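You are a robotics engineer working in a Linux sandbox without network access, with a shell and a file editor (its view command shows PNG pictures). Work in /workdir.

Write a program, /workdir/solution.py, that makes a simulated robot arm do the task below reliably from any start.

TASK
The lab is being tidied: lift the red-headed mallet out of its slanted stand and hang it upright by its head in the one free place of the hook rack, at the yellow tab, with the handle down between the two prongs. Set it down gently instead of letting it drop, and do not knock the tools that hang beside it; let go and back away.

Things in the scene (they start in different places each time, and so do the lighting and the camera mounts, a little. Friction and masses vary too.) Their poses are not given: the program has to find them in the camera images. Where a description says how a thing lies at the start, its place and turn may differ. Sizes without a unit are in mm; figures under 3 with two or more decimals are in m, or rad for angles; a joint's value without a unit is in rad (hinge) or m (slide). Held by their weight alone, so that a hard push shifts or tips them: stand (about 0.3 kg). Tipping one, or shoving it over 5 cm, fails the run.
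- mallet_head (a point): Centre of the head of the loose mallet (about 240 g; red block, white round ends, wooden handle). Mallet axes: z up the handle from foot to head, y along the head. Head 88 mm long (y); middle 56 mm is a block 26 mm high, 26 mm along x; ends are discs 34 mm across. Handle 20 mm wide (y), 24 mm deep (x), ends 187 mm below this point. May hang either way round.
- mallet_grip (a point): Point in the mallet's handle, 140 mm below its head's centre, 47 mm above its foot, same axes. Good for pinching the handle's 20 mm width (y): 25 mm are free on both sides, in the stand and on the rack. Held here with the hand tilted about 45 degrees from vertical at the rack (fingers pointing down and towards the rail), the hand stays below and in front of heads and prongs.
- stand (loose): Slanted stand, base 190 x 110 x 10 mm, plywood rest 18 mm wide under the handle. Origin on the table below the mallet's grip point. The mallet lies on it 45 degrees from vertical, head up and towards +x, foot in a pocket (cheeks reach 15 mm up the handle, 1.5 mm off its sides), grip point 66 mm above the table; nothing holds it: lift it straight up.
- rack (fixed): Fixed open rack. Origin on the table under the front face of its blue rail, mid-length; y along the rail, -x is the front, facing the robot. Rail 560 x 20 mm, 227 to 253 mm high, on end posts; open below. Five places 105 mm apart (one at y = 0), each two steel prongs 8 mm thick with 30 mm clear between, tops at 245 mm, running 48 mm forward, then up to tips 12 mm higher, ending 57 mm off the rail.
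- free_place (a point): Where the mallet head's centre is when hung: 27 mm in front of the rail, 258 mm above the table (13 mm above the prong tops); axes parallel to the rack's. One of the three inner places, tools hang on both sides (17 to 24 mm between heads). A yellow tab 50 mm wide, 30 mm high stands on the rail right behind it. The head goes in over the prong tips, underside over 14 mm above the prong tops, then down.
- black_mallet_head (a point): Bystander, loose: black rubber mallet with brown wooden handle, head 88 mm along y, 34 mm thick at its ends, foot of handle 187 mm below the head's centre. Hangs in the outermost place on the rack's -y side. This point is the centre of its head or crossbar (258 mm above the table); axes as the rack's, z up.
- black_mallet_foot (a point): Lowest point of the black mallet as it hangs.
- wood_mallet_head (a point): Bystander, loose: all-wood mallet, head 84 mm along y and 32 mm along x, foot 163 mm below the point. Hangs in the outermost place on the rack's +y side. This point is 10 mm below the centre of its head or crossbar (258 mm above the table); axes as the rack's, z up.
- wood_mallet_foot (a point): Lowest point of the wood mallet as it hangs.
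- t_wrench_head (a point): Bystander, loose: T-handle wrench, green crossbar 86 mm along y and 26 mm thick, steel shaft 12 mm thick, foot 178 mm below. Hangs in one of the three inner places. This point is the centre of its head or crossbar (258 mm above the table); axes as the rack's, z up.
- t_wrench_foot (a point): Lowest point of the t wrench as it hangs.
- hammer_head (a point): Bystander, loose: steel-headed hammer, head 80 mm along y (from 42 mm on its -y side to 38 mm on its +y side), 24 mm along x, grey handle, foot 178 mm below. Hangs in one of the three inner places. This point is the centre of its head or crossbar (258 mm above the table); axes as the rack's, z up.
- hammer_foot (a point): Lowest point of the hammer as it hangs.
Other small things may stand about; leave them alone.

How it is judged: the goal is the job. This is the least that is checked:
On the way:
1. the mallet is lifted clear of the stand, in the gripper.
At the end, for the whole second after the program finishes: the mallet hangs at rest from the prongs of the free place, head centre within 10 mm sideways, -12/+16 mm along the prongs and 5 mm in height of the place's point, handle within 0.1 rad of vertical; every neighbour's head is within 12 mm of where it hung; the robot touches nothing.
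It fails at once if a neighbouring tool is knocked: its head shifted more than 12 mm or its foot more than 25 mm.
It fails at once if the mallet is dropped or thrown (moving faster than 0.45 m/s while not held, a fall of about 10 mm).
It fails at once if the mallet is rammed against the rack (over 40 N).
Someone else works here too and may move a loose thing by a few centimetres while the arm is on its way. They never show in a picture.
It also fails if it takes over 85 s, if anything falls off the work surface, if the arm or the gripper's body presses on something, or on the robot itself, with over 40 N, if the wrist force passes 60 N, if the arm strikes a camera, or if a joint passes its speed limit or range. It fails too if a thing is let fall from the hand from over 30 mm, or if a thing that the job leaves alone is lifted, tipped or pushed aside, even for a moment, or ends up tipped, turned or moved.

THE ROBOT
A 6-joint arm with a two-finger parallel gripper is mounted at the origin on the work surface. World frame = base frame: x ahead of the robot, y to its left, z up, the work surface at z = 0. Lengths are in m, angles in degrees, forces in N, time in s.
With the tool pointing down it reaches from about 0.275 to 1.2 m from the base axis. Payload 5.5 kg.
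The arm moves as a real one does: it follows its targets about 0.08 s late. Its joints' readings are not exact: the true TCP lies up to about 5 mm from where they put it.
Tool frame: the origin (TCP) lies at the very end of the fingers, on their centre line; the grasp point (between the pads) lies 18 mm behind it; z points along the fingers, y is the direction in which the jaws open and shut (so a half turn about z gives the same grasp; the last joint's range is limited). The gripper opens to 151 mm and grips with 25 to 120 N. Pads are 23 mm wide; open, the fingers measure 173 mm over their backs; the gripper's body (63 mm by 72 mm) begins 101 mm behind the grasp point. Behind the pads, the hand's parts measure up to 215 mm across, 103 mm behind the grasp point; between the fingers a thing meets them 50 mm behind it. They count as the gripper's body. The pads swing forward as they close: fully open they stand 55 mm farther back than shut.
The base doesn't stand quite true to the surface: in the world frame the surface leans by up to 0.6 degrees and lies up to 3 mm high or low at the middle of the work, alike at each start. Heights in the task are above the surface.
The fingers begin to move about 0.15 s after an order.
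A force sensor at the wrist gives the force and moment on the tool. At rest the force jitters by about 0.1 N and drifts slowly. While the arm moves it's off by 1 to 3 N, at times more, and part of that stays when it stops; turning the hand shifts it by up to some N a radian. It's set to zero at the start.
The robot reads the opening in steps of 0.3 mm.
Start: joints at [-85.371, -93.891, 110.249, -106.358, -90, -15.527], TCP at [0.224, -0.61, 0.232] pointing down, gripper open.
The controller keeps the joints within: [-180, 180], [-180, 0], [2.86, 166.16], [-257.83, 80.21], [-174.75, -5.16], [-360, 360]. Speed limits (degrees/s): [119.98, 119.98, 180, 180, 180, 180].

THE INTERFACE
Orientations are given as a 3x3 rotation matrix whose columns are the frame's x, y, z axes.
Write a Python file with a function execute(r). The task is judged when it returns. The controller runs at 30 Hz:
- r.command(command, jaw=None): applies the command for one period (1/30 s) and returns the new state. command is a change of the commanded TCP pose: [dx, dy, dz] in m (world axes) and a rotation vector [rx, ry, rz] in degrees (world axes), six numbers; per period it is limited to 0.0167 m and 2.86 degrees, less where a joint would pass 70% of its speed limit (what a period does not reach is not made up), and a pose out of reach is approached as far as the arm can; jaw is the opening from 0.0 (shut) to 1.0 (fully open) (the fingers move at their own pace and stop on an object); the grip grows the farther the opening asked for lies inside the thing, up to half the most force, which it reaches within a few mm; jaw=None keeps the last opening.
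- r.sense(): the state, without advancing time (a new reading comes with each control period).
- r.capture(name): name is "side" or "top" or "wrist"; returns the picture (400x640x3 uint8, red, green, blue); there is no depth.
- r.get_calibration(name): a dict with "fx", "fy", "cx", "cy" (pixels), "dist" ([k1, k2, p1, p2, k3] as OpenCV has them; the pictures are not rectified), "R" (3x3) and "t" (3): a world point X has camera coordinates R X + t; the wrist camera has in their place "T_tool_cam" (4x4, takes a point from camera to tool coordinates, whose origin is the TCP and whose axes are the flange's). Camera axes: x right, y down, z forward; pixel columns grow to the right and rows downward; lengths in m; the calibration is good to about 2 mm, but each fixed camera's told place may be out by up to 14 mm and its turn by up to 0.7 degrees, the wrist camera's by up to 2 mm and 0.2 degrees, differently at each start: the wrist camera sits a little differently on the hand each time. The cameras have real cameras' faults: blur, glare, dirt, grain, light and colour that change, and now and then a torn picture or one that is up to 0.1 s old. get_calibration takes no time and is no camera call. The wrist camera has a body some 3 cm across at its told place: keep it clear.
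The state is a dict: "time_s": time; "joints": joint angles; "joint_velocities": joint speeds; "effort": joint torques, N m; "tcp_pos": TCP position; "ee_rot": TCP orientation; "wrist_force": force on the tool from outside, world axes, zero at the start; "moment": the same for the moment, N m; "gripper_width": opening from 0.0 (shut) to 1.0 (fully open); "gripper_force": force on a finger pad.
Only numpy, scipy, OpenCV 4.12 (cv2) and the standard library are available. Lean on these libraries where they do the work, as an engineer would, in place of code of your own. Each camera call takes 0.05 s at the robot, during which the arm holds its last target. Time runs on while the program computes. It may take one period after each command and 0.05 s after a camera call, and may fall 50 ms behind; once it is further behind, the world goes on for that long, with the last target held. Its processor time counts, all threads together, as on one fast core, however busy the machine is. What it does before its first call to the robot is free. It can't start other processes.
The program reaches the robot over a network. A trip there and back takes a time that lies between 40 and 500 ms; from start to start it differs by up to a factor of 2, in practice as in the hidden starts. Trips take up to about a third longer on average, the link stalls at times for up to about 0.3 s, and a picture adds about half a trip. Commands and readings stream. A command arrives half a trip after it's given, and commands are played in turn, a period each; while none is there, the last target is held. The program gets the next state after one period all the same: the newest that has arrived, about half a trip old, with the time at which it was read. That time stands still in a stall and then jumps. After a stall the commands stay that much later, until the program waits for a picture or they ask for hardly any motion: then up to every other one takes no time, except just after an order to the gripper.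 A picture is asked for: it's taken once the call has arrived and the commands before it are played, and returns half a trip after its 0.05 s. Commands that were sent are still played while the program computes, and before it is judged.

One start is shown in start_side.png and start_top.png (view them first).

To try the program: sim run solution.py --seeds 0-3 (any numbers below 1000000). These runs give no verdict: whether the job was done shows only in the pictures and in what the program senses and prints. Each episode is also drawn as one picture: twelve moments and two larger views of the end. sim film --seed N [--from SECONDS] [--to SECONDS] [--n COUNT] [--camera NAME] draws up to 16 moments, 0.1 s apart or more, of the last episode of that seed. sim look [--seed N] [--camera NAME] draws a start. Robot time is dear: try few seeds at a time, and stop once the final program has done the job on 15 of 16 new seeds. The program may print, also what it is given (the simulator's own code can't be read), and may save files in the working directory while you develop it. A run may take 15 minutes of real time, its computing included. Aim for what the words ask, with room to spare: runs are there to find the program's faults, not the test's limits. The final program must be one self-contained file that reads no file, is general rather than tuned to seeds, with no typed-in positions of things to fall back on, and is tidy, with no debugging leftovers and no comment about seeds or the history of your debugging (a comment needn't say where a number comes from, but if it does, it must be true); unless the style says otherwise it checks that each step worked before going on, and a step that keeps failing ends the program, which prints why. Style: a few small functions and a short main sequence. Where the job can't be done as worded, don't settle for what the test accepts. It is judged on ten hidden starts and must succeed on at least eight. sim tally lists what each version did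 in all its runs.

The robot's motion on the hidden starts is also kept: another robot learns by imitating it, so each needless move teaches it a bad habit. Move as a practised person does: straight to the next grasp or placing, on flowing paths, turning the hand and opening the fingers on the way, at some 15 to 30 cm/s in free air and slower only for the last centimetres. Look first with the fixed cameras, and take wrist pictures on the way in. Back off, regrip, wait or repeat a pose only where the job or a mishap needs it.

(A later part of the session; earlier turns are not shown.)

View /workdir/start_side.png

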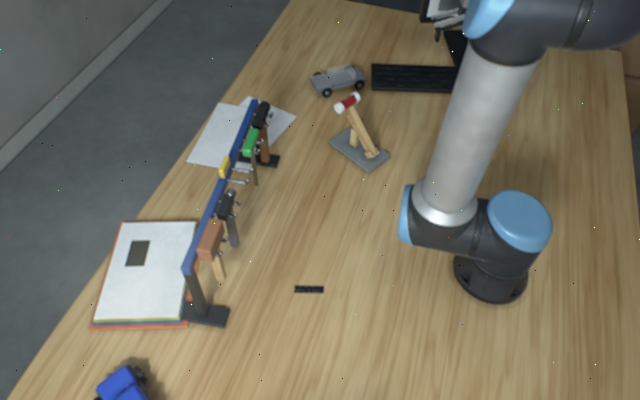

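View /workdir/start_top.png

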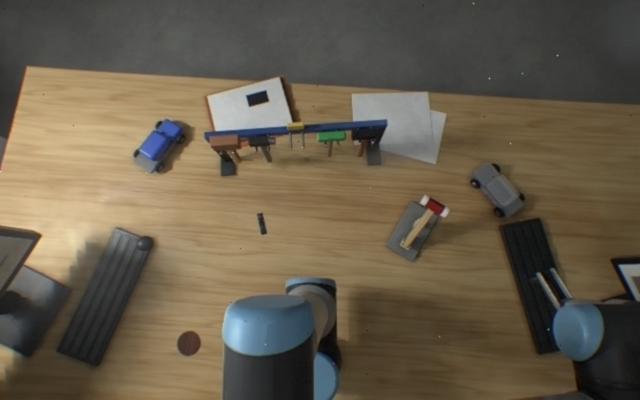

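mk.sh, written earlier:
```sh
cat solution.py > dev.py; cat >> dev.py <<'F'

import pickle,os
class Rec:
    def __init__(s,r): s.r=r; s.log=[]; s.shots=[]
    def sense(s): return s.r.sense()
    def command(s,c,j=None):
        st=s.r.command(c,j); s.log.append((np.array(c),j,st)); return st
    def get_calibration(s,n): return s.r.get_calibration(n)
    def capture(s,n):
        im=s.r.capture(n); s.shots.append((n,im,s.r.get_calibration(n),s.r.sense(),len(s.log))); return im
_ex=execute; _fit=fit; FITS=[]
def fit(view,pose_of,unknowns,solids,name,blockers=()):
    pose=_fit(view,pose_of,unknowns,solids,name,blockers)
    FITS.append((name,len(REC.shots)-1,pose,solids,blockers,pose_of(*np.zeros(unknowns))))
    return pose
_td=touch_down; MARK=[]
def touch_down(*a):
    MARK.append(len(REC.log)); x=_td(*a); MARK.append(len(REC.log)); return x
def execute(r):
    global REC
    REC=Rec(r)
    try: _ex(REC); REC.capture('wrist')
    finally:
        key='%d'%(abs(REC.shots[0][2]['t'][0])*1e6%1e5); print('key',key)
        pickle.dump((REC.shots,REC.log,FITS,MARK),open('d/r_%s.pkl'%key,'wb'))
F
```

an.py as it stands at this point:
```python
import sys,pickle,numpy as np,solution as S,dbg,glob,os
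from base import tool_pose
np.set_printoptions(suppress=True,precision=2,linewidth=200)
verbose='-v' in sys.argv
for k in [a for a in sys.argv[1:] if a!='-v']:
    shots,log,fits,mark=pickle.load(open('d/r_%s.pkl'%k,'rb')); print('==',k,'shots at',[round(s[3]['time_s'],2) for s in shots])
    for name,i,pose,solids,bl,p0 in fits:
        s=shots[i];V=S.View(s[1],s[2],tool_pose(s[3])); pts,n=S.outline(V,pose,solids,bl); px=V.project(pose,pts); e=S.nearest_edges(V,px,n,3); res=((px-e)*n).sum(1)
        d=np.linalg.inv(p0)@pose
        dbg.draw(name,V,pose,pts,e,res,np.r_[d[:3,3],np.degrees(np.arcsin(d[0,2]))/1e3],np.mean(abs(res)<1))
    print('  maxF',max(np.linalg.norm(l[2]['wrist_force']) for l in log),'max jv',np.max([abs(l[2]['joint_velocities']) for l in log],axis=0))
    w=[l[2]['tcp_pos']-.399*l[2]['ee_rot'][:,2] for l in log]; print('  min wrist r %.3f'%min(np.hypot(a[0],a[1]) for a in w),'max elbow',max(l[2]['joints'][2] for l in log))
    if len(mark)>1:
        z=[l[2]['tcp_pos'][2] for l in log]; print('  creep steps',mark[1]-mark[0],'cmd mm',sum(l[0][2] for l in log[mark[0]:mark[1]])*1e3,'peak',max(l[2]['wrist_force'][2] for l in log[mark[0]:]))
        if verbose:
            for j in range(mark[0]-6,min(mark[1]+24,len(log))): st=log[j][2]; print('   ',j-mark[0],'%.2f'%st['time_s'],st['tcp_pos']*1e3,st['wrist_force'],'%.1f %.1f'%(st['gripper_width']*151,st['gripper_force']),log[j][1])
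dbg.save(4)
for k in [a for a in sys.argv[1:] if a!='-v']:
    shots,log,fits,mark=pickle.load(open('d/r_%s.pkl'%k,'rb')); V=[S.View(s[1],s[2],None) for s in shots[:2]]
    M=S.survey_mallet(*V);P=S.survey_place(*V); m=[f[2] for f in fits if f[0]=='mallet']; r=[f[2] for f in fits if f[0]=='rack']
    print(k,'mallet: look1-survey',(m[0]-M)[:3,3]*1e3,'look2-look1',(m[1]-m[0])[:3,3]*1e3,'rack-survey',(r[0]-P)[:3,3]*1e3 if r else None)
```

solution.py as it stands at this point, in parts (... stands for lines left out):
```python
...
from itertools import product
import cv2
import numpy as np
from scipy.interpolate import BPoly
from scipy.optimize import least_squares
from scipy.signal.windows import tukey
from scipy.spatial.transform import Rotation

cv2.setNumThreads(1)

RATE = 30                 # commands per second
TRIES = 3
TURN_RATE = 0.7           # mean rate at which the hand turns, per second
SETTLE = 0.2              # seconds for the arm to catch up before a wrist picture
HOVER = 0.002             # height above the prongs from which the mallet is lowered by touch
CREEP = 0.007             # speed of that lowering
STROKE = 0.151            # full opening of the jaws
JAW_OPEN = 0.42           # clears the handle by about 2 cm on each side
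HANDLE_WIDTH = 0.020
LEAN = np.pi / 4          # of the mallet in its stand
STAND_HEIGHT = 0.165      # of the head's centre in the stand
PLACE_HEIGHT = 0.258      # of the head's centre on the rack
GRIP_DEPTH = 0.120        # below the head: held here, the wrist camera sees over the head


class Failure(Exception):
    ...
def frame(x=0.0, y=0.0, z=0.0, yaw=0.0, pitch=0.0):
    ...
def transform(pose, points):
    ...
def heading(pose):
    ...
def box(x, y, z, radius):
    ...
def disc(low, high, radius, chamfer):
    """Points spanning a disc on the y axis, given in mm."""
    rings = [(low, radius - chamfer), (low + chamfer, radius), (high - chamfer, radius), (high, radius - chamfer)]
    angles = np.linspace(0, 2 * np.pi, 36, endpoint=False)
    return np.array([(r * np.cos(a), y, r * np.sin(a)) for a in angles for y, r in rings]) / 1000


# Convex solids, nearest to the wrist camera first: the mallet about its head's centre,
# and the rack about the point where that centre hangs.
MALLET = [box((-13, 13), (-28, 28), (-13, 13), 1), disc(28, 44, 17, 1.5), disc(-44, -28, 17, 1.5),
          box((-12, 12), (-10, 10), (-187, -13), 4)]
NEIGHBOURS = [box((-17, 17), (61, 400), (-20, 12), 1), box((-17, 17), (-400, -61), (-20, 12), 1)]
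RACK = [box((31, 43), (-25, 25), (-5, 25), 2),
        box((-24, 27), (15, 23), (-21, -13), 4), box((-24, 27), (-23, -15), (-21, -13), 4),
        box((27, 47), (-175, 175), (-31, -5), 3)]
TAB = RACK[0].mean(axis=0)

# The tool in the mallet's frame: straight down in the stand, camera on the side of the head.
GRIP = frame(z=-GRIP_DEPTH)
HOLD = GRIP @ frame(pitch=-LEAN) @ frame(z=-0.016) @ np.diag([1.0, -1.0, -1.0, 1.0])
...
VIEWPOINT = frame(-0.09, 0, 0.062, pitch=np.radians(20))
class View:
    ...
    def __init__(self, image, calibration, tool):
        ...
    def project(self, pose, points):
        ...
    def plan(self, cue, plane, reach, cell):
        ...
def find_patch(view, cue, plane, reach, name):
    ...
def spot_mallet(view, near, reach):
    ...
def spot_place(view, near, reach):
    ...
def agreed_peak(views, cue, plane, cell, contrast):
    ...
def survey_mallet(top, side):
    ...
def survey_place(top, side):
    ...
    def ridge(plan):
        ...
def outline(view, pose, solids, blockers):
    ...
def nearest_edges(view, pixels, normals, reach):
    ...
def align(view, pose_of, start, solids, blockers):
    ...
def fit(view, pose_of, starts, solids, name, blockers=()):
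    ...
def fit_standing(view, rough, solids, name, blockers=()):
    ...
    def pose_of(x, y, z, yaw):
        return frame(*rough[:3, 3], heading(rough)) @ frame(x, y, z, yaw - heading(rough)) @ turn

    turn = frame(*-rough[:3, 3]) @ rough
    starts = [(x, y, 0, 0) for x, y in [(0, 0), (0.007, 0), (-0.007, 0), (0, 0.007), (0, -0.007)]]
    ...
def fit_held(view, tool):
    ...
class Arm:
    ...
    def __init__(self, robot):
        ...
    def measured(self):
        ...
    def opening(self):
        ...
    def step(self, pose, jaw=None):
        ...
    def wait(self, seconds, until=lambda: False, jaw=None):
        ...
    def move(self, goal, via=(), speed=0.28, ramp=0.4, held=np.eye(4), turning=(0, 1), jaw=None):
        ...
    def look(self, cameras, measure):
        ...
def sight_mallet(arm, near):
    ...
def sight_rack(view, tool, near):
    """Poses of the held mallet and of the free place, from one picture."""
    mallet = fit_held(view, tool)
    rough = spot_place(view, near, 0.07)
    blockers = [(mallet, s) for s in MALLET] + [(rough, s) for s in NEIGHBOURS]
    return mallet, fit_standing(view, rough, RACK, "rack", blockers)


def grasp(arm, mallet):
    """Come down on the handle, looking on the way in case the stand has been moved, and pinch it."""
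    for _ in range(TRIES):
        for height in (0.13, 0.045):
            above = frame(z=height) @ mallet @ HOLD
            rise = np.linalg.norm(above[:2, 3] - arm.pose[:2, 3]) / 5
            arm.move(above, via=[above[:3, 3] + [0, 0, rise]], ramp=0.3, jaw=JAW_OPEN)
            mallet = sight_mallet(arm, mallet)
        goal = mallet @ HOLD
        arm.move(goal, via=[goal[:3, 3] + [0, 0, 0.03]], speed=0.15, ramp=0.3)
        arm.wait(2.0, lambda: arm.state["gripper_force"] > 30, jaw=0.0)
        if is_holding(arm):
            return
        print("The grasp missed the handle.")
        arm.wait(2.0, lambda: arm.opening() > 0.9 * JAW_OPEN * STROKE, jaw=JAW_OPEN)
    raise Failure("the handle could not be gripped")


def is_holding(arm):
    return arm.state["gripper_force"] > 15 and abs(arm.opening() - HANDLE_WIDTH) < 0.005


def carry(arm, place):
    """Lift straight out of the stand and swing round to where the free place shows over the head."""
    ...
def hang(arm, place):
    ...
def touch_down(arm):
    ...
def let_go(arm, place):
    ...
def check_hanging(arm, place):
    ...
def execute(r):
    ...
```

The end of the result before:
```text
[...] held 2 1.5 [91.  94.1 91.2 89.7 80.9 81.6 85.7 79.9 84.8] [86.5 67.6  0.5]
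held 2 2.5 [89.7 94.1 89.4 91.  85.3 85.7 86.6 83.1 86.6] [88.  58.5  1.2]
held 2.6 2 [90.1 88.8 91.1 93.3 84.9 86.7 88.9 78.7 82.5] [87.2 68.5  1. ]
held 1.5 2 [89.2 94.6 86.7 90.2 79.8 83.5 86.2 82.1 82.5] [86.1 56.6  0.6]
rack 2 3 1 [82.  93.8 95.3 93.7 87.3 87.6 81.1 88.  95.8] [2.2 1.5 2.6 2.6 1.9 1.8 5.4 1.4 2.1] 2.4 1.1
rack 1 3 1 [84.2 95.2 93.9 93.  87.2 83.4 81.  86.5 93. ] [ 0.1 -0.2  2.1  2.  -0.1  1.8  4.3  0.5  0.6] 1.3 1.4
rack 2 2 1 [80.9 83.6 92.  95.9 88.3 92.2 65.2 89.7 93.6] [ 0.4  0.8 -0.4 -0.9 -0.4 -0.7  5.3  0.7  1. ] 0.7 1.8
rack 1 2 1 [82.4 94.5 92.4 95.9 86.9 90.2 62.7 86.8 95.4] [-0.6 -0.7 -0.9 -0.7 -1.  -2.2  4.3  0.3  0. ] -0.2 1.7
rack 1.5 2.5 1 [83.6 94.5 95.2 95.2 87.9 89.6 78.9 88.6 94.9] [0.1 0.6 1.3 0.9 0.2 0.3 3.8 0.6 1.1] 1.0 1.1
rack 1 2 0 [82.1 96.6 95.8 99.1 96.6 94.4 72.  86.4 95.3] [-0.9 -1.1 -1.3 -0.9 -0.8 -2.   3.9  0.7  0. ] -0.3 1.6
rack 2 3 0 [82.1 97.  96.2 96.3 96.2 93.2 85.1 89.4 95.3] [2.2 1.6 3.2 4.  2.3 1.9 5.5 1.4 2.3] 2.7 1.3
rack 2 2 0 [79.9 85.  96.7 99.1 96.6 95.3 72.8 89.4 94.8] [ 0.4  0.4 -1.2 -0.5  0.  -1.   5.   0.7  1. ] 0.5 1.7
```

```bash
cd /workdir; python3 - <<'E'
s=open('solution.py').read()
s=s.replace("(-13, 13), 1), disc(28, 44, 17, 1.5), disc(-44, -28, 17, 1.5)","(-13, 13), 2), disc(28, 44, 17, 2), disc(-44, -28, 17, 2)")
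s=s.replace("(-5, 25), 2)","(-5, 25), 1.5)").replace("(-31, -5), 3)","(-31, -5), 2.5)").replace("HOVER = 0.002","HOVER = 0.003")
a=s.index("def grasp(");b=s.index("def is_holding")
s=s[:a]+'''def approach(arm, mallet):
    """Reach over the handle and sight the mallet; follow it if it has been moved. Give its pose."""
    for height in np.linspace(0.075, 0.045, TRIES):
        above = frame(*mallet[:3, 3], heading(mallet)) @ frame(-0.015, 0, height, -heading(mallet))
        above = above @ frame(*-mallet[:3, 3]) @ mallet @ HOLD
        arch = np.linalg.norm(above[:2, 3] - arm.pose[:2, 3]) / 3
        arm.move(above, via=[above[:3, 3] + [0, 0, arch]], jaw=JAW_OPEN)
        expected, mallet = mallet, sight_mallet(arm, mallet)
        if np.linalg.norm(mallet[:2, 3] - expected[:2, 3]) < 0.03:
            return mallet
        print("The mallet is not where it was; following it.")
    raise Failure("the mallet does not stay in one place")


def grasp(arm, mallet):
    """Come down on the handle and pinch it, the fingers slowing as they meet it."""
    for _ in range(TRIES):
        mallet = approach(arm, mallet)
        goal = mallet @ HOLD
        arm.move(goal, via=[goal[:3, 3] + [0, 0, 0.06], goal[:3, 3] + [0, 0, 0.04]], speed=0.16, ramp=0.35)
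        for remaining in np.linspace(1, 0, round(0.7 * RATE)):
            arm.step(arm.pose, jaw=np.interp(remaining ** 2, (0, 1), (JAW_SHUT, JAW_OPEN)))
        if arm.wait(1.0, lambda: is_holding(arm)):
            return
        print("The grasp missed the handle.")
        arm.wait(2.0, lambda: arm.opening() > 0.9 * JAW_OPEN * STROKE, jaw=JAW_OPEN)
    raise Failure("the handle could not be gripped")


'''+s[b:]
s=s.replace('''        above = frame(*mallet[:3, 3], heading(mallet)) @ frame(-0.015, 0, height, -heading(mallet))
        above = above @ frame(*-mallet[:3, 3]) @ mallet @ HOLD
''','''        above = mallet @ HOLD @ frame(-0.015, 0, -height)
''')
s=s.replace("HANDLE_WIDTH = ","JAW_SHUT = 0.06           # far enough inside the handle for a firm grip\nHANDLE_WIDTH = ",1)
s=s.replace('arm.state["gripper_force"] > 15','arm.state["gripper_force"] > 30')
s=s.replace('''        return frame(*rough[:3, 3], heading(rough)) @ frame(x, y, z, yaw - heading(rough)) @ turn

    turn = frame(*-rough[:3, 3]) @ rough
''','''        return level @ frame(x, y, z, yaw) @ np.linalg.inv(level) @ rough

    level = frame(*rough[:3, 3], heading(rough))
''')
open('solution.py','w').write(s)
E
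sh mk.sh; cp dev.py dev2.py; cat >> dev2.py <<'E'
_sm=survey_mallet
def survey_mallet(t,s):
    M=_sm(t,s); a=np.random.default_rng(int(M[0,3]*1e5)).uniform(0,6.28); print('offset dir',a)
    return frame(.04*np.cos(a),.04*np.sin(a))@M@frame(pitch=-LEAN)@frame(yaw=.2,pitch=LEAN)
E
sed -i "s/'look2-look1',(m\[1\]-m\[0\])/'last-look1',(m[-1]-m[0])/" an.py
(sim run dev.py --seeds 20-21; sim run dev2.py --seeds 22-23) | tee d/out; python3 an.py $(awk '/key/{print $2}' d/out)
```

View /workdir/d/m.png

```text
seed 20: ran (13.67 s, 0.05 s of it while the program computed)
  peaks (forces smoothed over 0.04 s; joint_speed as a share of its limit): {'wrist_N': 11.35, 'joint_speed': 0.54}
  printed:
    The mallet hangs at the yellow tab, [-0.1  0.1 -0.1] mm from the place as sighted.
    key 33582
seed 21: ran (13.54 s)
  peaks (forces smoothed over 0.04 s; joint_speed as a share of its limit): {'wrist_N': 11.42, 'joint_speed': 0.57}
  printed:
    The mallet hangs at the yellow tab, [ 0.5 -0.2  1. ] mm from the place as sighted.
    key 89889
seed 20 drawn, picture: /workdir/pics/film_17_20.png
seed 21 drawn, picture: /workdir/pics/film_17_21.png
2 run
seed 22: ran (13.27 s, 0.1 s of it while the program computed)
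  peaks (forces smoothed over 0.04 s; joint_speed as a share of its limit): {'wrist_N': 13.05, 'joint_speed': 0.47}
  printed:
    offset dir 1.1863174193274955
    The mallet hangs at the yellow tab, [-0.2 -0.1 -1.6] mm from the place as sighted.
    key 22538
seed 23: ran (15.72 s)
  peaks (forces smoothed over 0.04 s; joint_speed as a share of its limit): {'wrist_N': 11.99, 'joint_speed': 0.56}
  printed:
    offset dir 0.31329750361003517
    The mallet is not where it was; following it.
    The mallet hangs at the yellow tab, [-0.2 -0.1  0.1] mm from the place as sighted.
    key 18701
seed 22 drawn, picture: /workdir/pics/film_19_22.png
seed 23 drawn, picture: /workdir/pics/film_19_23.png
2 run
== 33582 shots at [0.26, 0.63, 3.27, 8.07, 12.28]
  mallet       [ 513.  -359.2  167.5] yaw -4.68 p [-1.6 -0.2  1.9 -0. ] share 0.84 194
  held mallet  [464.9  75.1 320.2] yaw 10.00 p [0.1 0.6 0.7 0. ] share 0.79 222
  rack         [548.9  96.3 256.6] yaw 10.61 p [-2.1  0.6 -1.4  0. ] share 0.90 273
  hung mallet  [548.9  96.3 256.6] yaw 11.45 p [-0.1  0.1 -0.1  0. ] share 0.83 177
  maxF 20.24946296924697 max jv [42.32 47.15 26.14 97.57 25.77 44.26]
  min wrist r 0.268 max elbow 161.11925238611582
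  creep steps 29 cmd mm -4.900000000000043 peak 10.46240894056157
== 89889 shots at [0.28, 0.64, 3.08, 8.13, 12.14]
  mallet       [ 439.7 -348.   167.9] yaw -37.80 p [-1.7  1.7  2.4 -0. ] share 0.82 199
  held mallet  [529.2 160.2 319.3] yaw 2.00 p [ 0.1  0.8 -0.2  0.1] share 0.78 221
  rack         [604.9 146.8 255.6] yaw 4.43 p [-1.8 -1.7 -2.4  0. ] share 0.90 246
  hung mallet  [605.4 146.7 256.7] yaw 5.31 p [ 0.5 -0.2  1.   0. ] share 0.78 177
  maxF 23.892439981553753 max jv [ 43.68  46.01  22.55 103.09  14.1   30.91]
  min wrist r 0.328 max elbow 154.72804395836738
  creep steps 23 cmd mm -3.7333333333333663 peak 11.439757039690457
== 22538 shots at [0.23, 0.56, 3.06, 7.5, 11.88]
  mallet       [ 468.9 -326.5  167.4] yaw -19.39 p [-1.5  1.9  1.9 -0. ] share 0.71 200
  held mallet  [516.9 -35.5 318.7] yaw 10.00 p [ 0.7  0.7 -0.7  0.3] share 0.81 221
  rack         [612.2 -17.2 257.5] yaw 12.75 p [-2.6 -0.8 -0.5  0. ] share 0.73 230
  hung mallet  [612.1 -17.4 255.9] yaw 13.19 p [-0.2 -0.1 -1.6  0. ] share 0.82 176
  maxF 17.00660525426827 max jv [23.91 37.84 22.73 84.19 33.83 42.44]
  min wrist r 0.325 max elbow 154.89951335642843
  creep steps 32 cmd mm -6.300000000000056 peak 12.866136742104208
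== 18701 shots at [0.36, 0.88, 3.46, 4.99, 9.62, 14.23]
  mallet       [ 441.  -307.8  169.3] yaw -30.21 p [-2.7  1.6  3.4 -0. ] share 0.75 178
  mallet       [ 440.7 -307.5  169.1] yaw -30.57 p [-2.4  1.4  3.4 -0. ] share 0.84 214
  held mallet  [519.1  10.6 319.1] yaw 4.00 p [ 1.2  0.6 -0.1  0.6] share 0.76 221
  rack         [608.4  29.9 257.5] yaw 4.49 p [-3.5 -0.3 -0.5  0. ] share 0.89 283
  hung mallet  [608.3  29.8 257.6] yaw 5.05 p [-0.2 -0.1  0.1  0. ] share 0.90 177
  maxF 12.979940517300738 max jv [ 34.05  46.24  22.61 101.24  22.56  32.55]
  min wrist r 0.316 max elbow 156.93866505897572
  creep steps 34 cmd mm -4.900000000000043 peak 12.229315661616916
33582 mallet: look1-survey [-4.66 18.57  2.51] last-look1 [0. 0. 0.] rack-survey [-4.5   6.32 -1.35]
89889 mallet: look1-survey [-10.72  -5.86   2.93] last-look1 [0. 0. 0.] rack-survey [-14.49 -15.73  -2.38]
22538 mallet: look1-survey [ 3.46 10.71  2.42] last-look1 [0. 0. 0.] rack-survey [ 6.78  3.45 -0.54]
18701 mallet: look1-survey [ 2.56 12.86  4.33] last-look1 [-0.35  0.27 -0.21] rack-survey [ 0.39 13.8  -0.46]
```

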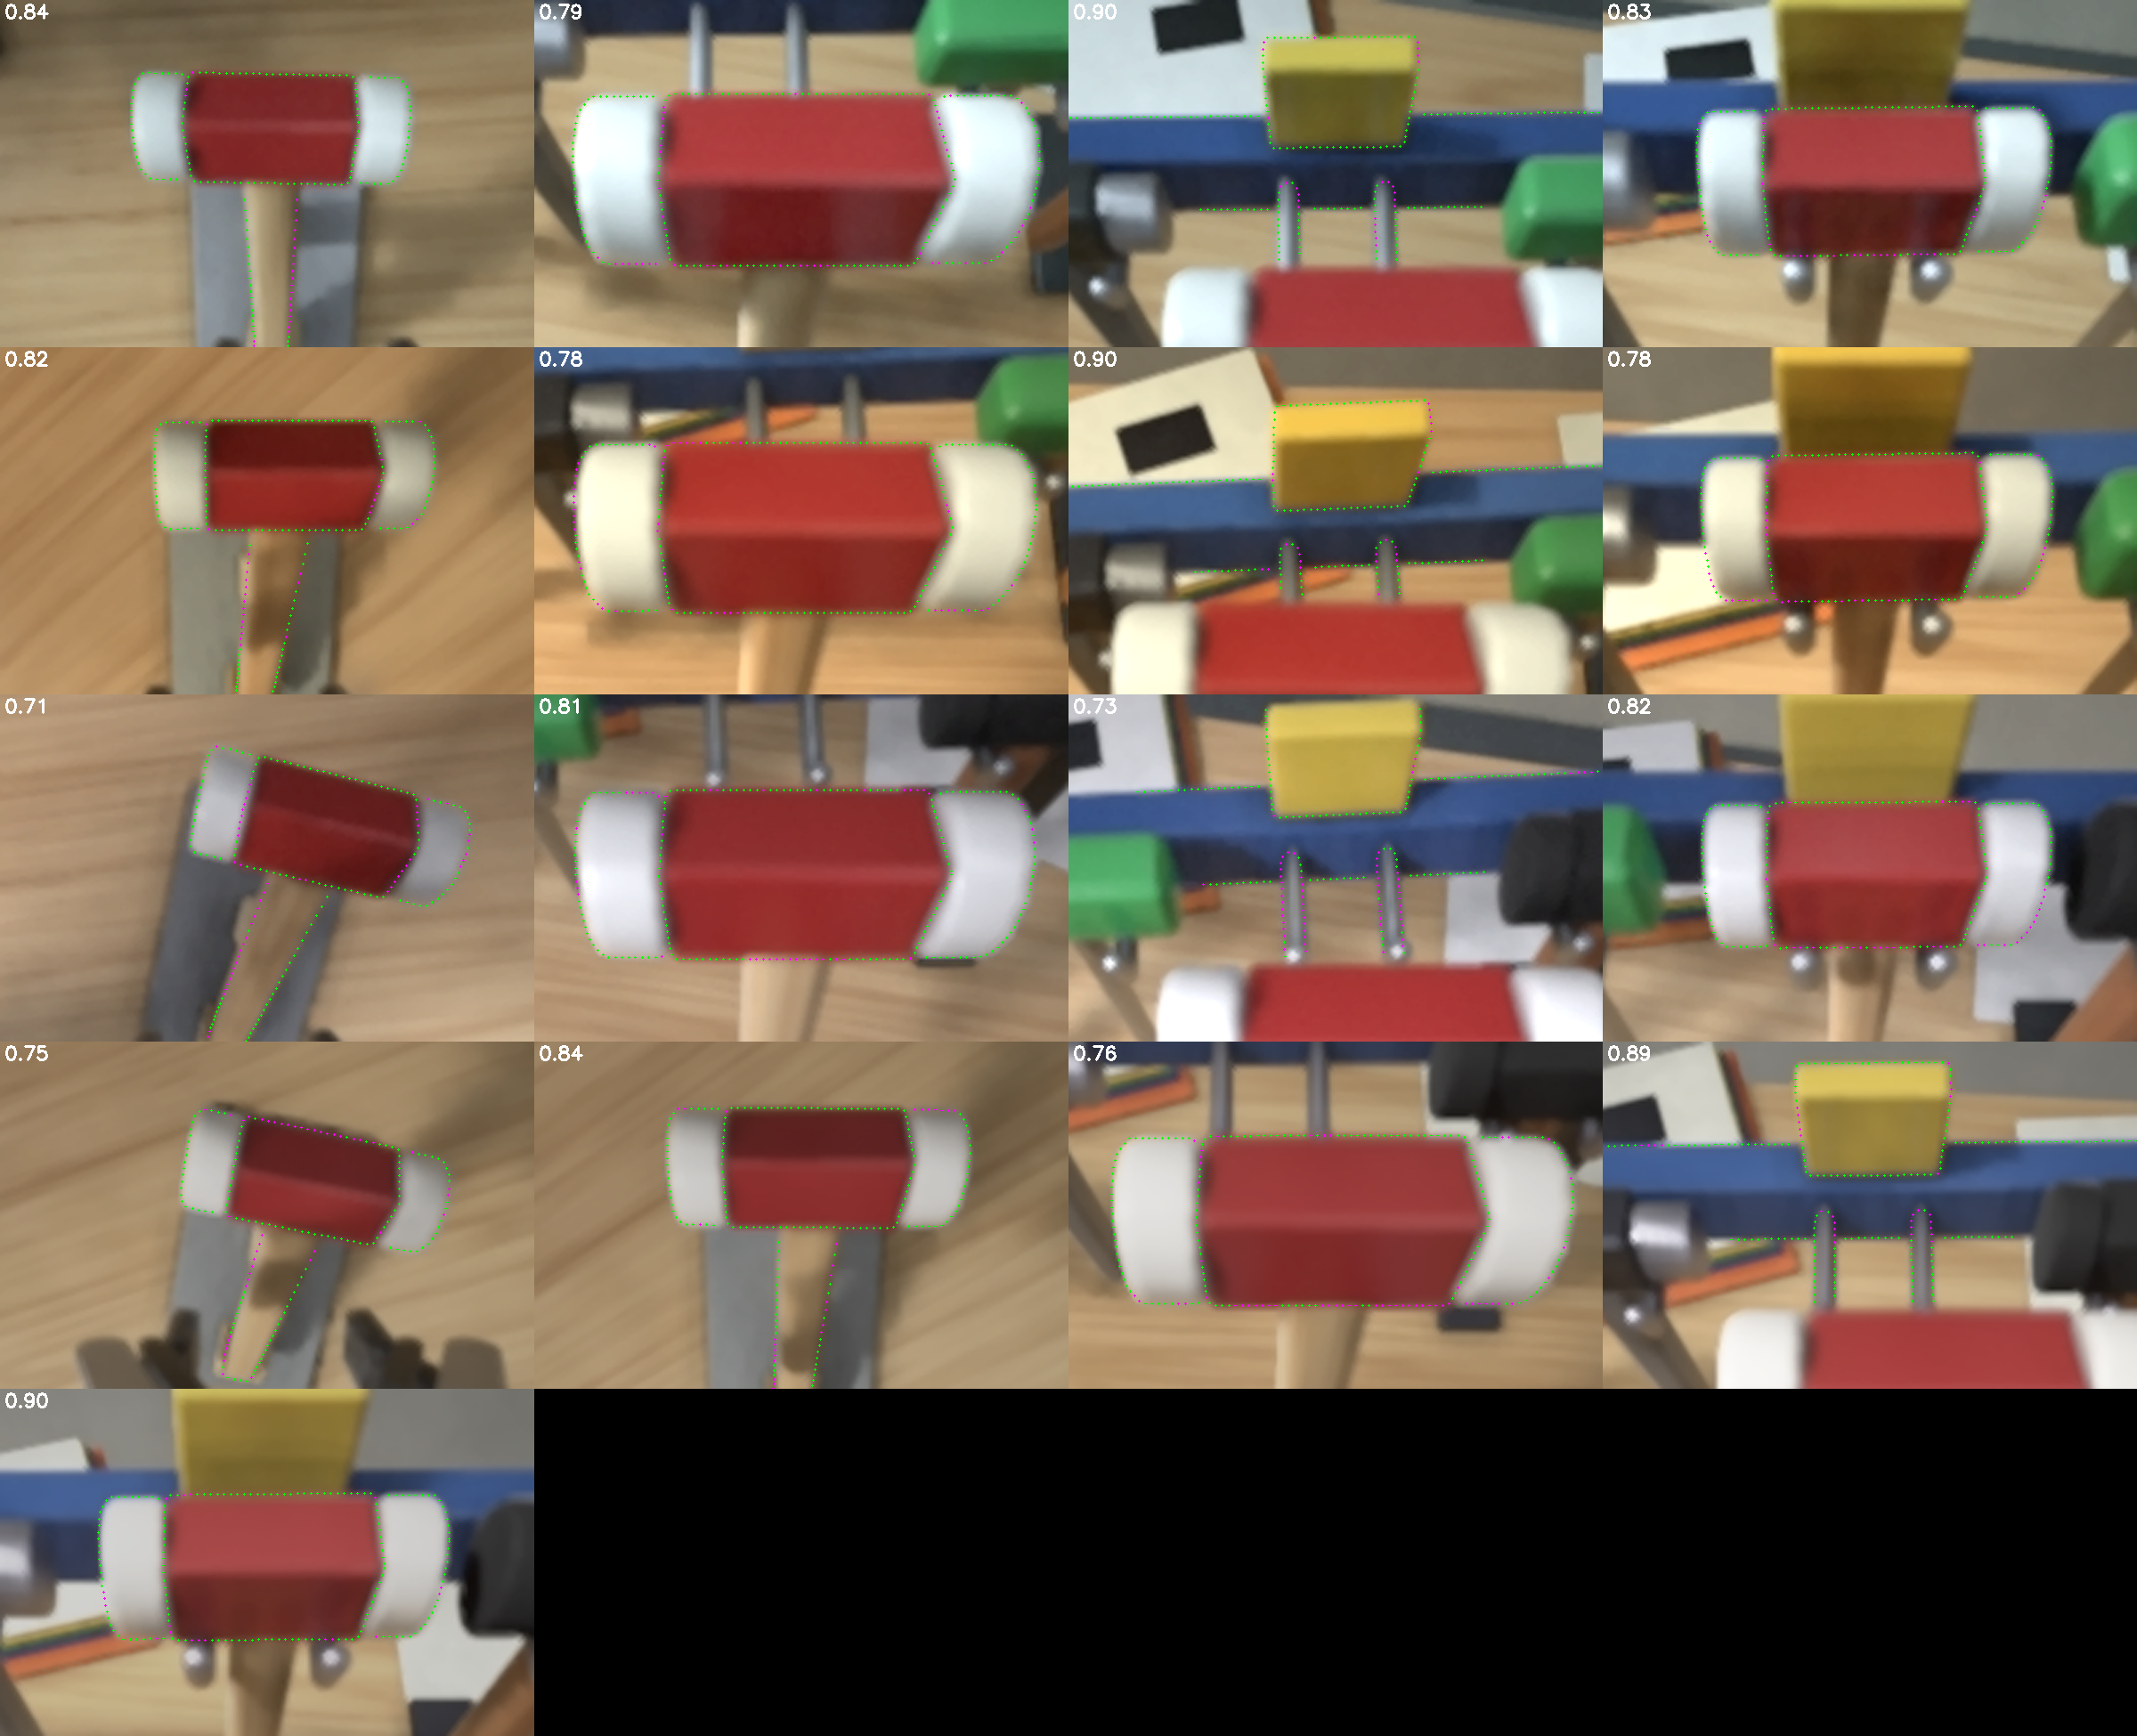

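```bash
cd /workdir; python3 - <<'E'
import pickle,numpy as np
np.set_printoptions(suppress=True,precision=1,linewidth=200)
for k in ('89889','33582'):
    shots,log,fits,mark=pickle.load(open('d/r_%s.pkl'%k,'rb')); i=max(range(len(log)),key=lambda i:np.linalg.norm(log[i][2]['wrist_force'])); print(k)
    for c,j,st in log[i-8:i+12]: print('%.2f'%st['time_s'],st['tcp_pos']*1e3,st['wrist_force'],'%.1f %.1f'%(st['gripper_width']*151,st['gripper_force']),j)
print(np.array([np.linalg.norm(l[0][:3])*3000 for l in log[::3]]).round())
E
cat solution.py
```

```text
89889
4.40 [ 372.6 -296.    67.1] [0.2 0.2 0. ] 49.5 0.0 0.08249999999999999
4.45 [ 372.6 -296.    67.1] [0.1 0.2 0.2] 42.8 0.0 0.0744
4.49 [ 372.6 -296.    67.1] [0.1 0.2 0.3] 37.3 0.0 0.0681
4.53 [ 372.6 -296.    67.1] [ 0.  -0.   0.1] 33.5 0.0 0.06359999999999999
4.55 [ 372.6 -296.    67.1] [0.  0.  0.1] 30.9 0.0 0.060899999999999996
4.58 [ 372.6 -296.    67.1] [-0.   0.2  0.1] 27.2 0.0 0.06
4.62 [ 372.6 -296.    67.1] [0. 0. 0.] 24.1 0.0 None
4.66 [ 372.6 -296.    67.1] [-2.5 -0.9  1.9] 20.7 1.0 None
4.68 [ 372.6 -296.1   67.2] [-7.3  8.3 21.2] 19.2 25.0 None
4.72 [ 372.8 -296.4   67.4] [-4.2  5.2 14.8] 18.2 58.9 None
4.75 [ 372.9 -296.5   67.5] [-1.   1.2  6.2] 17.9 59.9 None
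4.78 [ 372.9 -296.4   67.5] [-0.7  1.2  7.1] 17.9 59.9 None
4.82 [ 372.9 -296.4   67.5] [-0.7  1.2  7. ] 17.9 59.9 None
4.84 [ 372.9 -296.4   67.5] [-0.8  1.2  7.1] 17.9 59.9 None
4.85 [ 372.9 -296.4   67.5] [-0.8  1.1  7. ] 17.9 59.9 None
4.88 [ 372.9 -296.4   67.5] [-0.8  1.1  7. ] 17.9 59.9 None
4.95 [ 372.9 -296.4   67.5] [-0.7  1.2  7.1] 17.9 59.9 None
4.95 [ 372.9 -296.4   67.5] [-0.7  1.2  7.1] 17.9 59.9 None
4.98 [ 372.9 -296.4   67.5] [-0.8  1.2  7. ] 17.9 59.9 None
5.05 [ 372.9 -296.4   67.6] [ 1.1 -1.4  1.2] 17.9 59.5 None
33582
4.67 [ 428.4 -352.3   66.7] [-0.7 -0.5  0.2] 39.7 0.0 0.0744
4.70 [ 428.4 -352.3   66.7] [-0.6 -0.6  0.4] 35.5 0.0 0.0681
4.73 [ 428.4 -352.3   66.7] [-0.6 -0.4  0.3] 31.9 0.0 0.06359999999999999
4.77 [ 428.4 -352.3   66.7] [-0.6 -0.5  0.2] 28.5 0.0 0.060899999999999996
4.80 [ 428.4 -352.3   66.7] [-0.6 -0.4  0.4] 25.2 0.0 0.06
4.83 [ 428.4 -352.4   66.7] [-0.5 -1.3  1.1] 22.8 0.2 None
4.86 [ 428.4 -352.5   66.8] [-2.1 -4.7  2.2] 22.0 1.1 None
4.89 [ 428.5 -352.6   66.8] [-2.4 -2.   9.7] 19.7 7.0 None
4.92 [ 428.6 -352.7   67.1] [-5.3  3.5 19.2] 18.4 48.4 None
4.96 [ 428.7 -352.8   67.2] [-2.   0.5  7.5] 17.9 59.8 None
5.00 [ 428.7 -352.8   67.2] [-1.8  0.1  7.9] 17.9 59.8 None
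5.03 [ 428.7 -352.8   67.2] [-1.9  0.1  7.9] 17.9 59.8 None
5.07 [ 428.7 -352.8   67.2] [-1.8  0.3  7.9] 17.9 59.8 None
5.10 [ 428.7 -352.8   67.2] [-1.7  0.2  7.9] 17.9 59.8 None
5.14 [ 428.7 -352.8   67.2] [-1.8  0.2  7.9] 17.9 59.8 None
5.17 [ 428.7 -352.8   67.2] [-1.8  0.3  7.8] 17.9 59.8 None
5.19 [ 428.7 -352.8   67.2] [-1.9  0.1  7.7] 17.9 59.8 None
5.23 [ 428.7 -352.8   67.3] [-0.4 -1.6  4.1] 17.9 59.4 None
5.27 [ 428.6 -352.7   67.3] [ 0.2 -1.5 -0.6] 17.9 59.6 None
5.30 [ 428.5 -352.5   67.5] [ 0.1 -1.  -2.3] 17.9 59.7 None
[ 0.  5. 13. 19. 21. 21. 21. 21. 21. 21. 21. 21. 21. 21. 21. 21. 21. 19. 13.  5.  0.  0.  0.  3.  9. 15. 16. 16. 13.  7.  1.  0.  0.  0.  0.  0.  0.  0.  0.  0.  4. 11. 19. 24. 25. 24. 24. 24. 24.
 24. 24. 24. 25. 25. 25. 25. 25. 25. 26. 26. 25. 21. 14.  6.  1.  0.  0.  1.  5. 11. 17. 19. 21. 20. 19. 16. 13. 10.  6.  2.  0.  0.  1.  1.  1.  1.  1.  1.  1.  1.  0.  0.  0.  0.  0.  1.  7. 14.
 19. 19. 14.  7.  1.  0.  0.]
"""Lift the red-headed mallet out of its stand and hang it at the rack's yellow tab.

The fixed cameras give rough poses. On the way in, the wrist camera refines them by fitting
the outlines of simple solids to the picture's edges. The mallet is set down by touch.
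Poses are 4x4 matrices; lengths are in m and angles in rad.
"""
from itertools import product

import cv2
import numpy as np
from scipy.interpolate import BPoly
from scipy.optimize import least_squares
from scipy.signal.windows import tukey
from scipy.spatial.transform import Rotation

cv2.setNumThreads(1)

RATE = 30                 # commands per second
TRIES = 3
TURN_RATE = 0.7           # mean rate at which the hand turns, per second
SETTLE = 0.2              # seconds for the arm to catch up before a wrist picture
HOVER = 0.003             # height above the prongs from which the mallet is lowered by touch
CREEP = 0.007             # speed of that lowering
STROKE = 0.151            # full opening of the jaws
JAW_OPEN = 0.42           # clears the handle by about 2 cm on each side
JAW_SHUT = 0.06           # far enough inside the handle for a firm grip
HANDLE_WIDTH = 0.020
LEAN = np.pi / 4          # of the mallet in its stand
STAND_HEIGHT = 0.165      # of the head's centre in the stand
PLACE_HEIGHT = 0.258      # of the head's centre on the rack
GRIP_DEPTH = 0.120        # below the head: held here, the wrist camera sees over the head


class Failure(Exception):
    """A step that did not work."""


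# ---------------------------------------------------------------- geometry

def frame(x=0.0, y=0.0, z=0.0, yaw=0.0, pitch=0.0):
    pose = np.eye(4)
    pose[:3, :3] = Rotation.from_euler("ZY", [yaw, pitch]).as_matrix()
    pose[:3, 3] = x, y, z
    return pose


def transform(pose, points):
    return np.asarray(points) @ pose[:3, :3].T + pose[:3, 3]


def heading(pose):
    return np.arctan2(-pose[0, 1], pose[1, 1])


def box(x, y, z, radius):
    """Points spanning a box with rounded edges, given its three ranges in mm."""
    core = list(product(*[(low + radius, high - radius) for low, high in (x, y, z)]))
    ball = np.array([d for d in product(range(-2, 3), repeat=3) if max(np.abs(d)) == 2], float)
    ball *= radius / np.linalg.norm(ball, axis=1, keepdims=True)
    return (np.unique(core, axis=0)[:, None] + ball).reshape(-1, 3) / 1000


def disc(low, high, radius, chamfer):
    """Points spanning a disc on the y axis, given in mm."""
    rings = [(low, radius - chamfer), (low + chamfer, radius), (high - chamfer, radius), (high, radius - chamfer)]
    angles = np.linspace(0, 2 * np.pi, 36, endpoint=False)
    return np.array([(r * np.cos(a), y, r * np.sin(a)) for a in angles for y, r in rings]) / 1000


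# Convex solids, nearest to the wrist camera first: the mallet about its head's centre,
# and the rack about the point where that centre hangs.
MALLET = [box((-13, 13), (-28, 28), (-13, 13), 2), disc(28, 44, 17, 2), disc(-44, -28, 17, 2),
          box((-12, 12), (-10, 10), (-187, -13), 4)]
NEIGHBOURS = [box((-17, 17), (61, 400), (-20, 12), 1), box((-17, 17), (-400, -61), (-20, 12), 1)]
RACK = [box((31, 43), (-25, 25), (-5, 25), 1.5),
        box((-24, 27), (15, 23), (-21, -13), 4), box((-24, 27), (-23, -15), (-21, -13), 4),
        box((27, 47), (-175, 175), (-31, -5), 2.5)]
TAB = RACK[0].mean(axis=0)

# The tool in the mallet's frame: straight down in the stand, camera on the side of the head.
GRIP = frame(z=-GRIP_DEPTH)
HOLD = GRIP @ frame(pitch=-LEAN) @ frame(z=-0.016) @ np.diag([1.0, -1.0, -1.0, 1.0])
# The mallet in the free place's frame when the rack is looked at. It still leans forward,
# which steepens the view and keeps the wrist away from the robot's base.
VIEWPOINT = frame(-0.09, 0, 0.062, pitch=np.radians(20))


# ---------------------------------------------------------------- vision

class View:
    """An undistorted picture with its projection and its red, yellow and blue cues."""

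    def __init__(self, image, calibration, tool):
        c = calibration
        lens = np.array([[c["fx"], 0, c["cx"]], [0, c["fy"], c["cy"]], [0, 0, 1]])
        if "T_tool_cam" in c:
            self.projection = lens @ np.linalg.inv(tool @ c["T_tool_cam"])[:3]
        else:
            self.projection = lens @ np.c_[c["R"], c["t"]]
        image = cv2.undistort(image, lens, np.asarray(c["dist"]))
        self.rgb = cv2.medianBlur(image, 3).astype(np.float32)
        r, g, b = cv2.split(self.rgb)
        total = r + g + b + 40
        self.red = (r - g - np.abs(g - b)) / total
        self.yellow = (np.minimum(r, g) - b - np.abs(r - g)) / total
        self.blue = (b - (np.maximum(r, g) + r) / 2) / total

    def project(self, pose, points):
        pixels = transform(self.projection @ pose, points)
        return pixels[:, :2] / pixels[:, 2:]

    def plan(self, cue, plane, reach, cell):
        """Resample a cue onto a frame's xy plane; also give the map from cells to the world."""
        grid = plane @ [[cell, 0, -reach], [0, cell, -reach], [0, 0, 0], [0, 0, 1]]
        size = (round(2 * reach / cell) + 1,) * 2
        flags = cv2.INTER_LINEAR | cv2.WARP_INVERSE_MAP
        return cv2.warpPerspective(cue, self.projection @ grid, size, flags=flags), grid[:3]


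def find_patch(view, cue, plane, reach, name):
    """Centre of the most strongly coloured patch on a plane, and the yaw across its length."""
    plan, grid = view.plan(cue, plane, reach, 0.002)
    _, strength, _, (col, row) = cv2.minMaxLoc(cv2.blur(plan, (11, 11)))
    background = max(np.median(plan), 0)
    if strength < background + 0.015:
        raise Failure(f"the {name} is not in the picture")
    _, labels = cv2.connectedComponents(np.uint8(cv2.blur(plan, (3, 3)) > (strength + background) / 2))
    m = cv2.moments(np.uint8(labels == labels[row, col]))
    centre = grid @ [m["m10"] / m["m00"], m["m01"] / m["m00"], 1]
    return centre, np.arctan2(-2 * m["mu11"], m["mu02"] - m["mu20"]) / 2


def spot_mallet(view, near, reach):
    """Rough pose of the mallet in its stand, from its red block."""
    plane = frame(*near[:2, 3], STAND_HEIGHT + 0.003, heading(near))
    (x, y, _), yaw = find_patch(view, view.red, plane, reach, "mallet's head")
    return frame(x, y, STAND_HEIGHT, heading(near) + yaw, LEAN)


def spot_place(view, near, reach):
    """Rough pose of the free place, from the yellow tab behind it."""
    centre, _ = find_patch(view, view.yellow, near @ frame(*TAB), reach, "yellow tab")
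    return frame(*centre, heading(near)) @ frame(*-TAB)


def agreed_peak(views, cue, plane, cell, contrast):
    """Score and place of the best response of a filter in the top view that the side view bears out."""
    (above, grid), (beside, _) = (view.plan(getattr(view, cue), plane, 0.6, cell) for view in views)
    slack = np.ones((round(0.13 / cell),) * 2)  # the fixed cameras disagree by some centimetres
    score = contrast(above).clip(0) * cv2.dilate(contrast(beside), slack).clip(0.005)
    _, best, _, at = cv2.minMaxLoc(score)
    return np.sqrt(best), grid @ [*at, 1]


def survey_mallet(top, side):
    """Search the table for the red head."""
    _, head = agreed_peak((top, side), "red", frame(0.55, 0, STAND_HEIGHT), 0.004,
                          lambda plan: cv2.blur(plan, (7, 7)) - cv2.blur(plan, (25, 25)).clip(0))
    return spot_mallet(top, frame(*head), 0.05)


def survey_place(top, side):
    """Search the table for the long blue rail, then the rail for its tab."""
    def ridge(plan):
        bar = cv2.blur(plan, (3, 70))
        return bar - np.maximum(np.roll(bar, 4, axis=1), np.roll(bar, -4, axis=1))

    rails = {yaw: agreed_peak((top, side), "blue", frame(0.55, 0, 0.25, yaw), 0.008, ridge)
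             for yaw in np.radians(np.arange(-40, 41, 2))}
    yaw = max(rails, key=lambda yaw: rails[yaw][0])
    score, (x, y, _) = rails[yaw]
    if score < 0.03:
        raise Failure("the rack's rail is not in the picture")
    cue, grid = top.plan(top.yellow - top.blue, frame(x, y, PLACE_HEIGHT + TAB[2], yaw), 0.45, 0.003)
    middle = len(cue) // 2
    along = cv2.blur(cue, (7, 15))[:, middle]
    flanked = along - np.maximum(np.roll(along, 20), np.roll(along, -20))  # yellow, with blue on either side
    x, y, _ = grid @ [middle, flanked.argmax(), 1]
    return frame(x, y, PLACE_HEIGHT, yaw) @ frame(-TAB[0])


def outline(view, pose, solids, blockers):
    """Points on the visible outlines of solids, with their normals in the picture."""
    hidden = np.ones(view.red.shape, np.uint8)
    hidden[4:-4, 4:-4] = 0
    points, normals = [], []
    for i, (at, solid) in enumerate([*blockers, *((pose, s) for s in solids)]):
        pixels = view.project(at, solid).astype(np.float32)
        hull = cv2.convexHull(pixels, returnPoints=False)[:, 0]
        if i >= len(blockers):
            ring = np.r_[hull, hull[0]]
            sides = np.diff(pixels[ring], axis=0)
            ends = np.r_[0, np.linalg.norm(sides, axis=1).cumsum()]
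            along = np.arange(1, ends[-1], 2.5)
            samples = np.column_stack([np.interp(along, ends, c) for c in solid[ring].T])
            tangent = sides[np.searchsorted(ends, along) - 1]
            col, row = np.clip(view.project(at, samples), 0, np.array(hidden.shape[::-1]) - 1).astype(int).T
            seen = hidden[row, col] == 0
            points.append(samples[seen])
            normals.append((tangent[:, ::-1] * [1, -1] / np.linalg.norm(tangent, axis=1, keepdims=True))[seen])
        polygon = np.int32(pixels[hull].round())
        cv2.fillConvexPoly(hidden, polygon, 1)
        cv2.polylines(hidden, [polygon], True, 1, 6)
    return np.vstack(points), np.vstack(normals)


def nearest_edges(view, pixels, normals, reach):
    """The sharpest colour step within reach of each pixel, along its normal."""
    offsets = np.arange(-reach - 1, reach + 1.01, 0.25)
    lines = np.float32(pixels[:, None] + offsets[:, None] * normals[:, None])
    colours = cv2.remap(view.rgb, lines, None, cv2.INTER_CUBIC, borderMode=cv2.BORDER_REPLICATE)
    steps = np.linalg.norm(colours[:, 8:] - colours[:, :-8], axis=2)
    offsets = offsets[4:-4]
    best = (steps * np.exp(-0.5 * (offsets / reach) ** 2)).argmax(axis=1)
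    weights = (steps - 0.7 * steps[np.arange(len(best)), best, None]).clip(0)
    weights = weights * (np.abs(offsets - offsets[best, None]) <= 1.5) + 1e-9
    return pixels + normals * np.average(offsets * np.ones_like(weights), axis=1, weights=weights)[:, None]


def align(view, pose_of, start, solids, blockers):
    """Draw the outlines of solids at pose_of(*p) onto the edges; give their misfits in pixels, and p."""
    p = np.array(start, float)
    for reach in (7, 5, 3, 3):
        points, normals = outline(view, pose_of(*p), solids, blockers)
        if len(points) < 50:
            return np.array([np.inf]), p
        edges = nearest_edges(view, view.project(pose_of(*p), points), normals, reach)
        result = least_squares(lambda q: ((view.project(pose_of(*q), points) - edges) * normals).sum(axis=1),
                               p, loss="cauchy", f_scale=reach / 5, x_scale="jac", max_nfev=5)
        p = result.x
    return np.abs(result.fun), p


def fit(view, pose_of, starts, solids, name, blockers=()):
    """The pose that matches the picture best, trying starts in turn until one matches well."""
    matches = []
    for start in starts:
        misfits, p = align(view, pose_of, start, solids, blockers)
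        matches.append((np.mean(misfits < 1.5), *p))
        if matches[-1][0] > 0.85:
            break
    share, *p = max(matches)
    if share < 0.62:
        raise Failure(f"the {name} does not match the picture")
    return pose_of(*p)


def fit_standing(view, rough, solids, name, blockers=()):
    """Refine the place and yaw of a thing whose tilt and height above the table are known."""
    def pose_of(x, y, z, yaw):
        return level @ frame(x, y, z, yaw) @ np.linalg.inv(level) @ rough

    level = frame(*rough[:3, 3], heading(rough))
    starts = [(x, y, 0, 0) for x, y in [(0, 0), (0.007, 0), (-0.007, 0), (0, 0.007), (0, -0.007)]]
    pose = fit(view, pose_of, starts, solids, name, blockers)
    if abs(pose[2, 3] - rough[2, 3]) > 0.015:
        raise Failure(f"the {name} is not at its known height")
    return pose


def fit_held(view, tool):
    """Pose of the mallet in the hand, where it can only slide and swivel between the pads."""
    grip = tool @ np.linalg.inv(HOLD) @ GRIP
    starts = [(0, 0, pitch) for pitch in (0, 0.07, -0.07, 0.15, 0.25)]
    return fit(view, lambda y, z, pitch: grip @ frame(0, y, z, 0, pitch) @ frame(z=GRIP_DEPTH),
               starts, MALLET[:3], "held mallet")


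# ---------------------------------------------------------------- motion

class Arm:
    """The robot, with its commanded tool pose and its latest state."""

    def __init__(self, robot):
        self.robot = robot
        self.state = robot.sense()
        self.pose = self.measured()

    def measured(self):
        return np.block([[self.state["ee_rot"], self.state["tcp_pos"][:, None]], [0, 0, 0, 1]])

    def opening(self):
        return self.state["gripper_width"] * STROKE

    def step(self, pose, jaw=None):
        turn = Rotation.from_matrix(pose[:3, :3] @ self.pose[:3, :3].T).as_rotvec(degrees=True)
        self.state = self.robot.command(np.r_[pose[:3, 3] - self.pose[:3, 3], turn], jaw)
        self.pose = pose

    def wait(self, seconds, until=lambda: False, jaw=None):
        """Hold still for a time, or until a condition is met; tell whether it was."""
        for _ in range(round(seconds * RATE)):
            if until():
                return True
            self.step(self.pose, jaw)
        return until()

    def move(self, goal, via=(), speed=0.28, ramp=0.4, held=np.eye(4), turning=(0, 1), jaw=None):
        """Take the frame `held` (given in the tool's) to a goal along a Bezier curve.

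        `via` are the curve's control points, `turning` the share of it over which the hand turns.
        """
        start = self.pose @ held
        path = BPoly(np.array([start[:3, 3], *via, goal[:3, 3]])[:, None], [0, 1])(np.linspace(0, 1, 200))
        length = np.r_[0, np.linalg.norm(np.diff(path, axis=0), axis=1).cumsum()]
        turn = Rotation.from_matrix(goal[:3, :3] @ start[:3, :3].T)
        duration = ramp + max(length[-1] / speed, turn.magnitude() / np.ptp(turning) / TURN_RATE, ramp)
        pace = tukey(int(duration * RATE) + 2, 2 * ramp / duration)[1:-1]
        for done in pace.cumsum() / pace.sum():
            turned = (1 - np.cos(np.interp(done, turning, (0, np.pi)))) / 2
            pose = frame(*[np.interp(done * length[-1], length, c) for c in path.T])
            pose[:3, :3] = (turn ** turned).as_matrix() @ start[:3, :3]
            self.step(pose @ np.linalg.inv(held), jaw)

    def look(self, cameras, measure):
        """Return measure(*views), with new pictures if those taken do not serve."""
        if "wrist" in cameras:
            self.wait(SETTLE)
        for _ in range(TRIES):
            images = [self.robot.capture(name) for name in cameras]
            self.state = self.robot.sense()
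            if not self.wait(1.0, lambda: np.abs(self.state["joint_velocities"]).max() < 0.7):
                raise Failure("the arm does not come to rest")
            self.pose = self.measured()
            try:
                return measure(*[View(image, self.robot.get_calibration(name), self.pose)
                                 for image, name in zip(images, cameras)])
            except Failure as failure:
                reason = failure
                print(f"Picture rejected: {reason}.")
        raise reason


# ---------------------------------------------------------------- the job

def sight_mallet(arm, near):
    return arm.look(["wrist"], lambda v: fit_standing(v, spot_mallet(v, near, 0.1), MALLET, "mallet"))


def sight_rack(view, tool, near):
    """Poses of the held mallet and of the free place, from one picture."""
    mallet = fit_held(view, tool)
    rough = spot_place(view, near, 0.07)
    blockers = [(mallet, s) for s in MALLET] + [(rough, s) for s in NEIGHBOURS]
    return mallet, fit_standing(view, rough, RACK, "rack", blockers)


def approach(arm, mallet):
    """Reach over the handle and sight the mallet; follow it if it has been moved. Give its pose."""
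    for height in np.linspace(0.075, 0.045, TRIES):
        above = mallet @ HOLD @ frame(-0.015, 0, -height)
        arch = np.linalg.norm(above[:2, 3] - arm.pose[:2, 3]) / 3
        arm.move(above, via=[above[:3, 3] + [0, 0, arch]], jaw=JAW_OPEN)
        expected, mallet = mallet, sight_mallet(arm, mallet)
        if np.linalg.norm(mallet[:2, 3] - expected[:2, 3]) < 0.03:
            return mallet
        print("The mallet is not where it was; following it.")
    raise Failure("the mallet does not stay in one place")


def grasp(arm, mallet):
    """Come down on the handle and pinch it, the fingers slowing as they meet it."""
    for _ in range(TRIES):
        mallet = approach(arm, mallet)
        goal = mallet @ HOLD
        arm.move(goal, via=[goal[:3, 3] + [0, 0, 0.06], goal[:3, 3] + [0, 0, 0.04]], speed=0.16, ramp=0.35)
        for remaining in np.linspace(1, 0, round(0.7 * RATE)):
            arm.step(arm.pose, jaw=np.interp(remaining ** 2, (0, 1), (JAW_SHUT, JAW_OPEN)))
        if arm.wait(1.0, lambda: is_holding(arm)):
            return
        print("The grasp missed the handle.")
        arm.wait(2.0, lambda: arm.opening() > 0.9 * JAW_OPEN * STROKE, jaw=JAW_OPEN)
    raise Failure("the handle could not be gripped")


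def is_holding(arm):
    return arm.state["gripper_force"] > 30 and abs(arm.opening() - HANDLE_WIDTH) < 0.005


def carry(arm, place):
    """Lift straight out of the stand and swing round to where the free place shows over the head."""
    held = np.linalg.inv(HOLD)
    head = (arm.pose @ held)[:3, 3]
    ahead, aside, _ = transform(np.linalg.inv(place), head)
    via = [head + [0, 0, 0.06], head + [0, 0, 0.12],
           *transform(place, [(min(ahead, -0.2), aside, 0.07), (-0.1, aside / 3, 0.07)])]
    arm.move(place @ VIEWPOINT, via, speed=0.26, ramp=0.5, held=held, turning=(0.08, 1))
    if not is_holding(arm):
        raise Failure("the mallet is no longer in the hand")


def hang(arm, place):
    """Go in over the prong tips while bringing the mallet upright, then lower it until it rests."""
    mallet, place = arm.look(["wrist"], lambda v: sight_rack(v, arm.pose, place))
    held = np.linalg.inv(arm.pose) @ mallet
    via = transform(place, [(-0.05, 0, 0.035), (0, 0, 0.035), (0, 0, 0.03)])
    arm.move(place @ frame(z=HOVER), via, speed=0.12, held=held, turning=(0, 0.85))
    touch_down(arm)
    return place


def touch_down(arm):
    """Creep down until the prongs take the mallet's weight, never far ahead of the last reading."""
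    floor = arm.pose[2, 3] - HOVER - 0.009
    forces = []
    while len(forces) < 4 * RATE and arm.pose[2, 3] > floor:
        lead = arm.state["tcp_pos"][2] - arm.pose[2, 3]
        arm.step(frame(z=-CREEP / RATE * (lead < 0.0022)) @ arm.pose)
        forces.append(arm.state["wrist_force"][2])
        if forces[-1] - np.median(forces[-RATE:]) > 3 or forces[-1] - forces[0] > 6:
            return
    raise Failure("the mallet does not come to rest on the prongs")


def let_go(arm, place):
    """Open the fingers and back away, the hand swinging about the wrist."""
    if not arm.wait(2.0, lambda: arm.opening() > HANDLE_WIDTH + 0.015, jaw=JAW_OPEN):
        raise Failure("the fingers do not open")
    away = place @ frame(-0.08, 0, 0.02) @ np.linalg.inv(place) @ arm.pose
    arm.move(away @ frame(pitch=np.radians(-12)), speed=0.2)


def check_hanging(arm, place):
    mallet = arm.look(["wrist"], lambda v: fit_standing(v, place, MALLET[:3], "hung mallet"))
    offset = transform(np.linalg.inv(place), mallet[:3, 3])
    if np.any(np.abs(offset) > 0.01):
        raise Failure("the mallet does not hang in the middle of its place")
    print(f"The mallet hangs at the yellow tab, {np.round(offset * 1000, 1)} mm from the place as sighted.")


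def execute(r):
    arm = Arm(r)
    try:
        mallet, place = arm.look(["top", "side"], lambda top, side: (survey_mallet(top, side), survey_place(top, side)))
        grasp(arm, mallet)
        carry(arm, place)
        place = hang(arm, place)
        let_go(arm, place)
        check_hanging(arm, place)
    except Failure as failure:
        print(f"Stopped: {failure}.")
```

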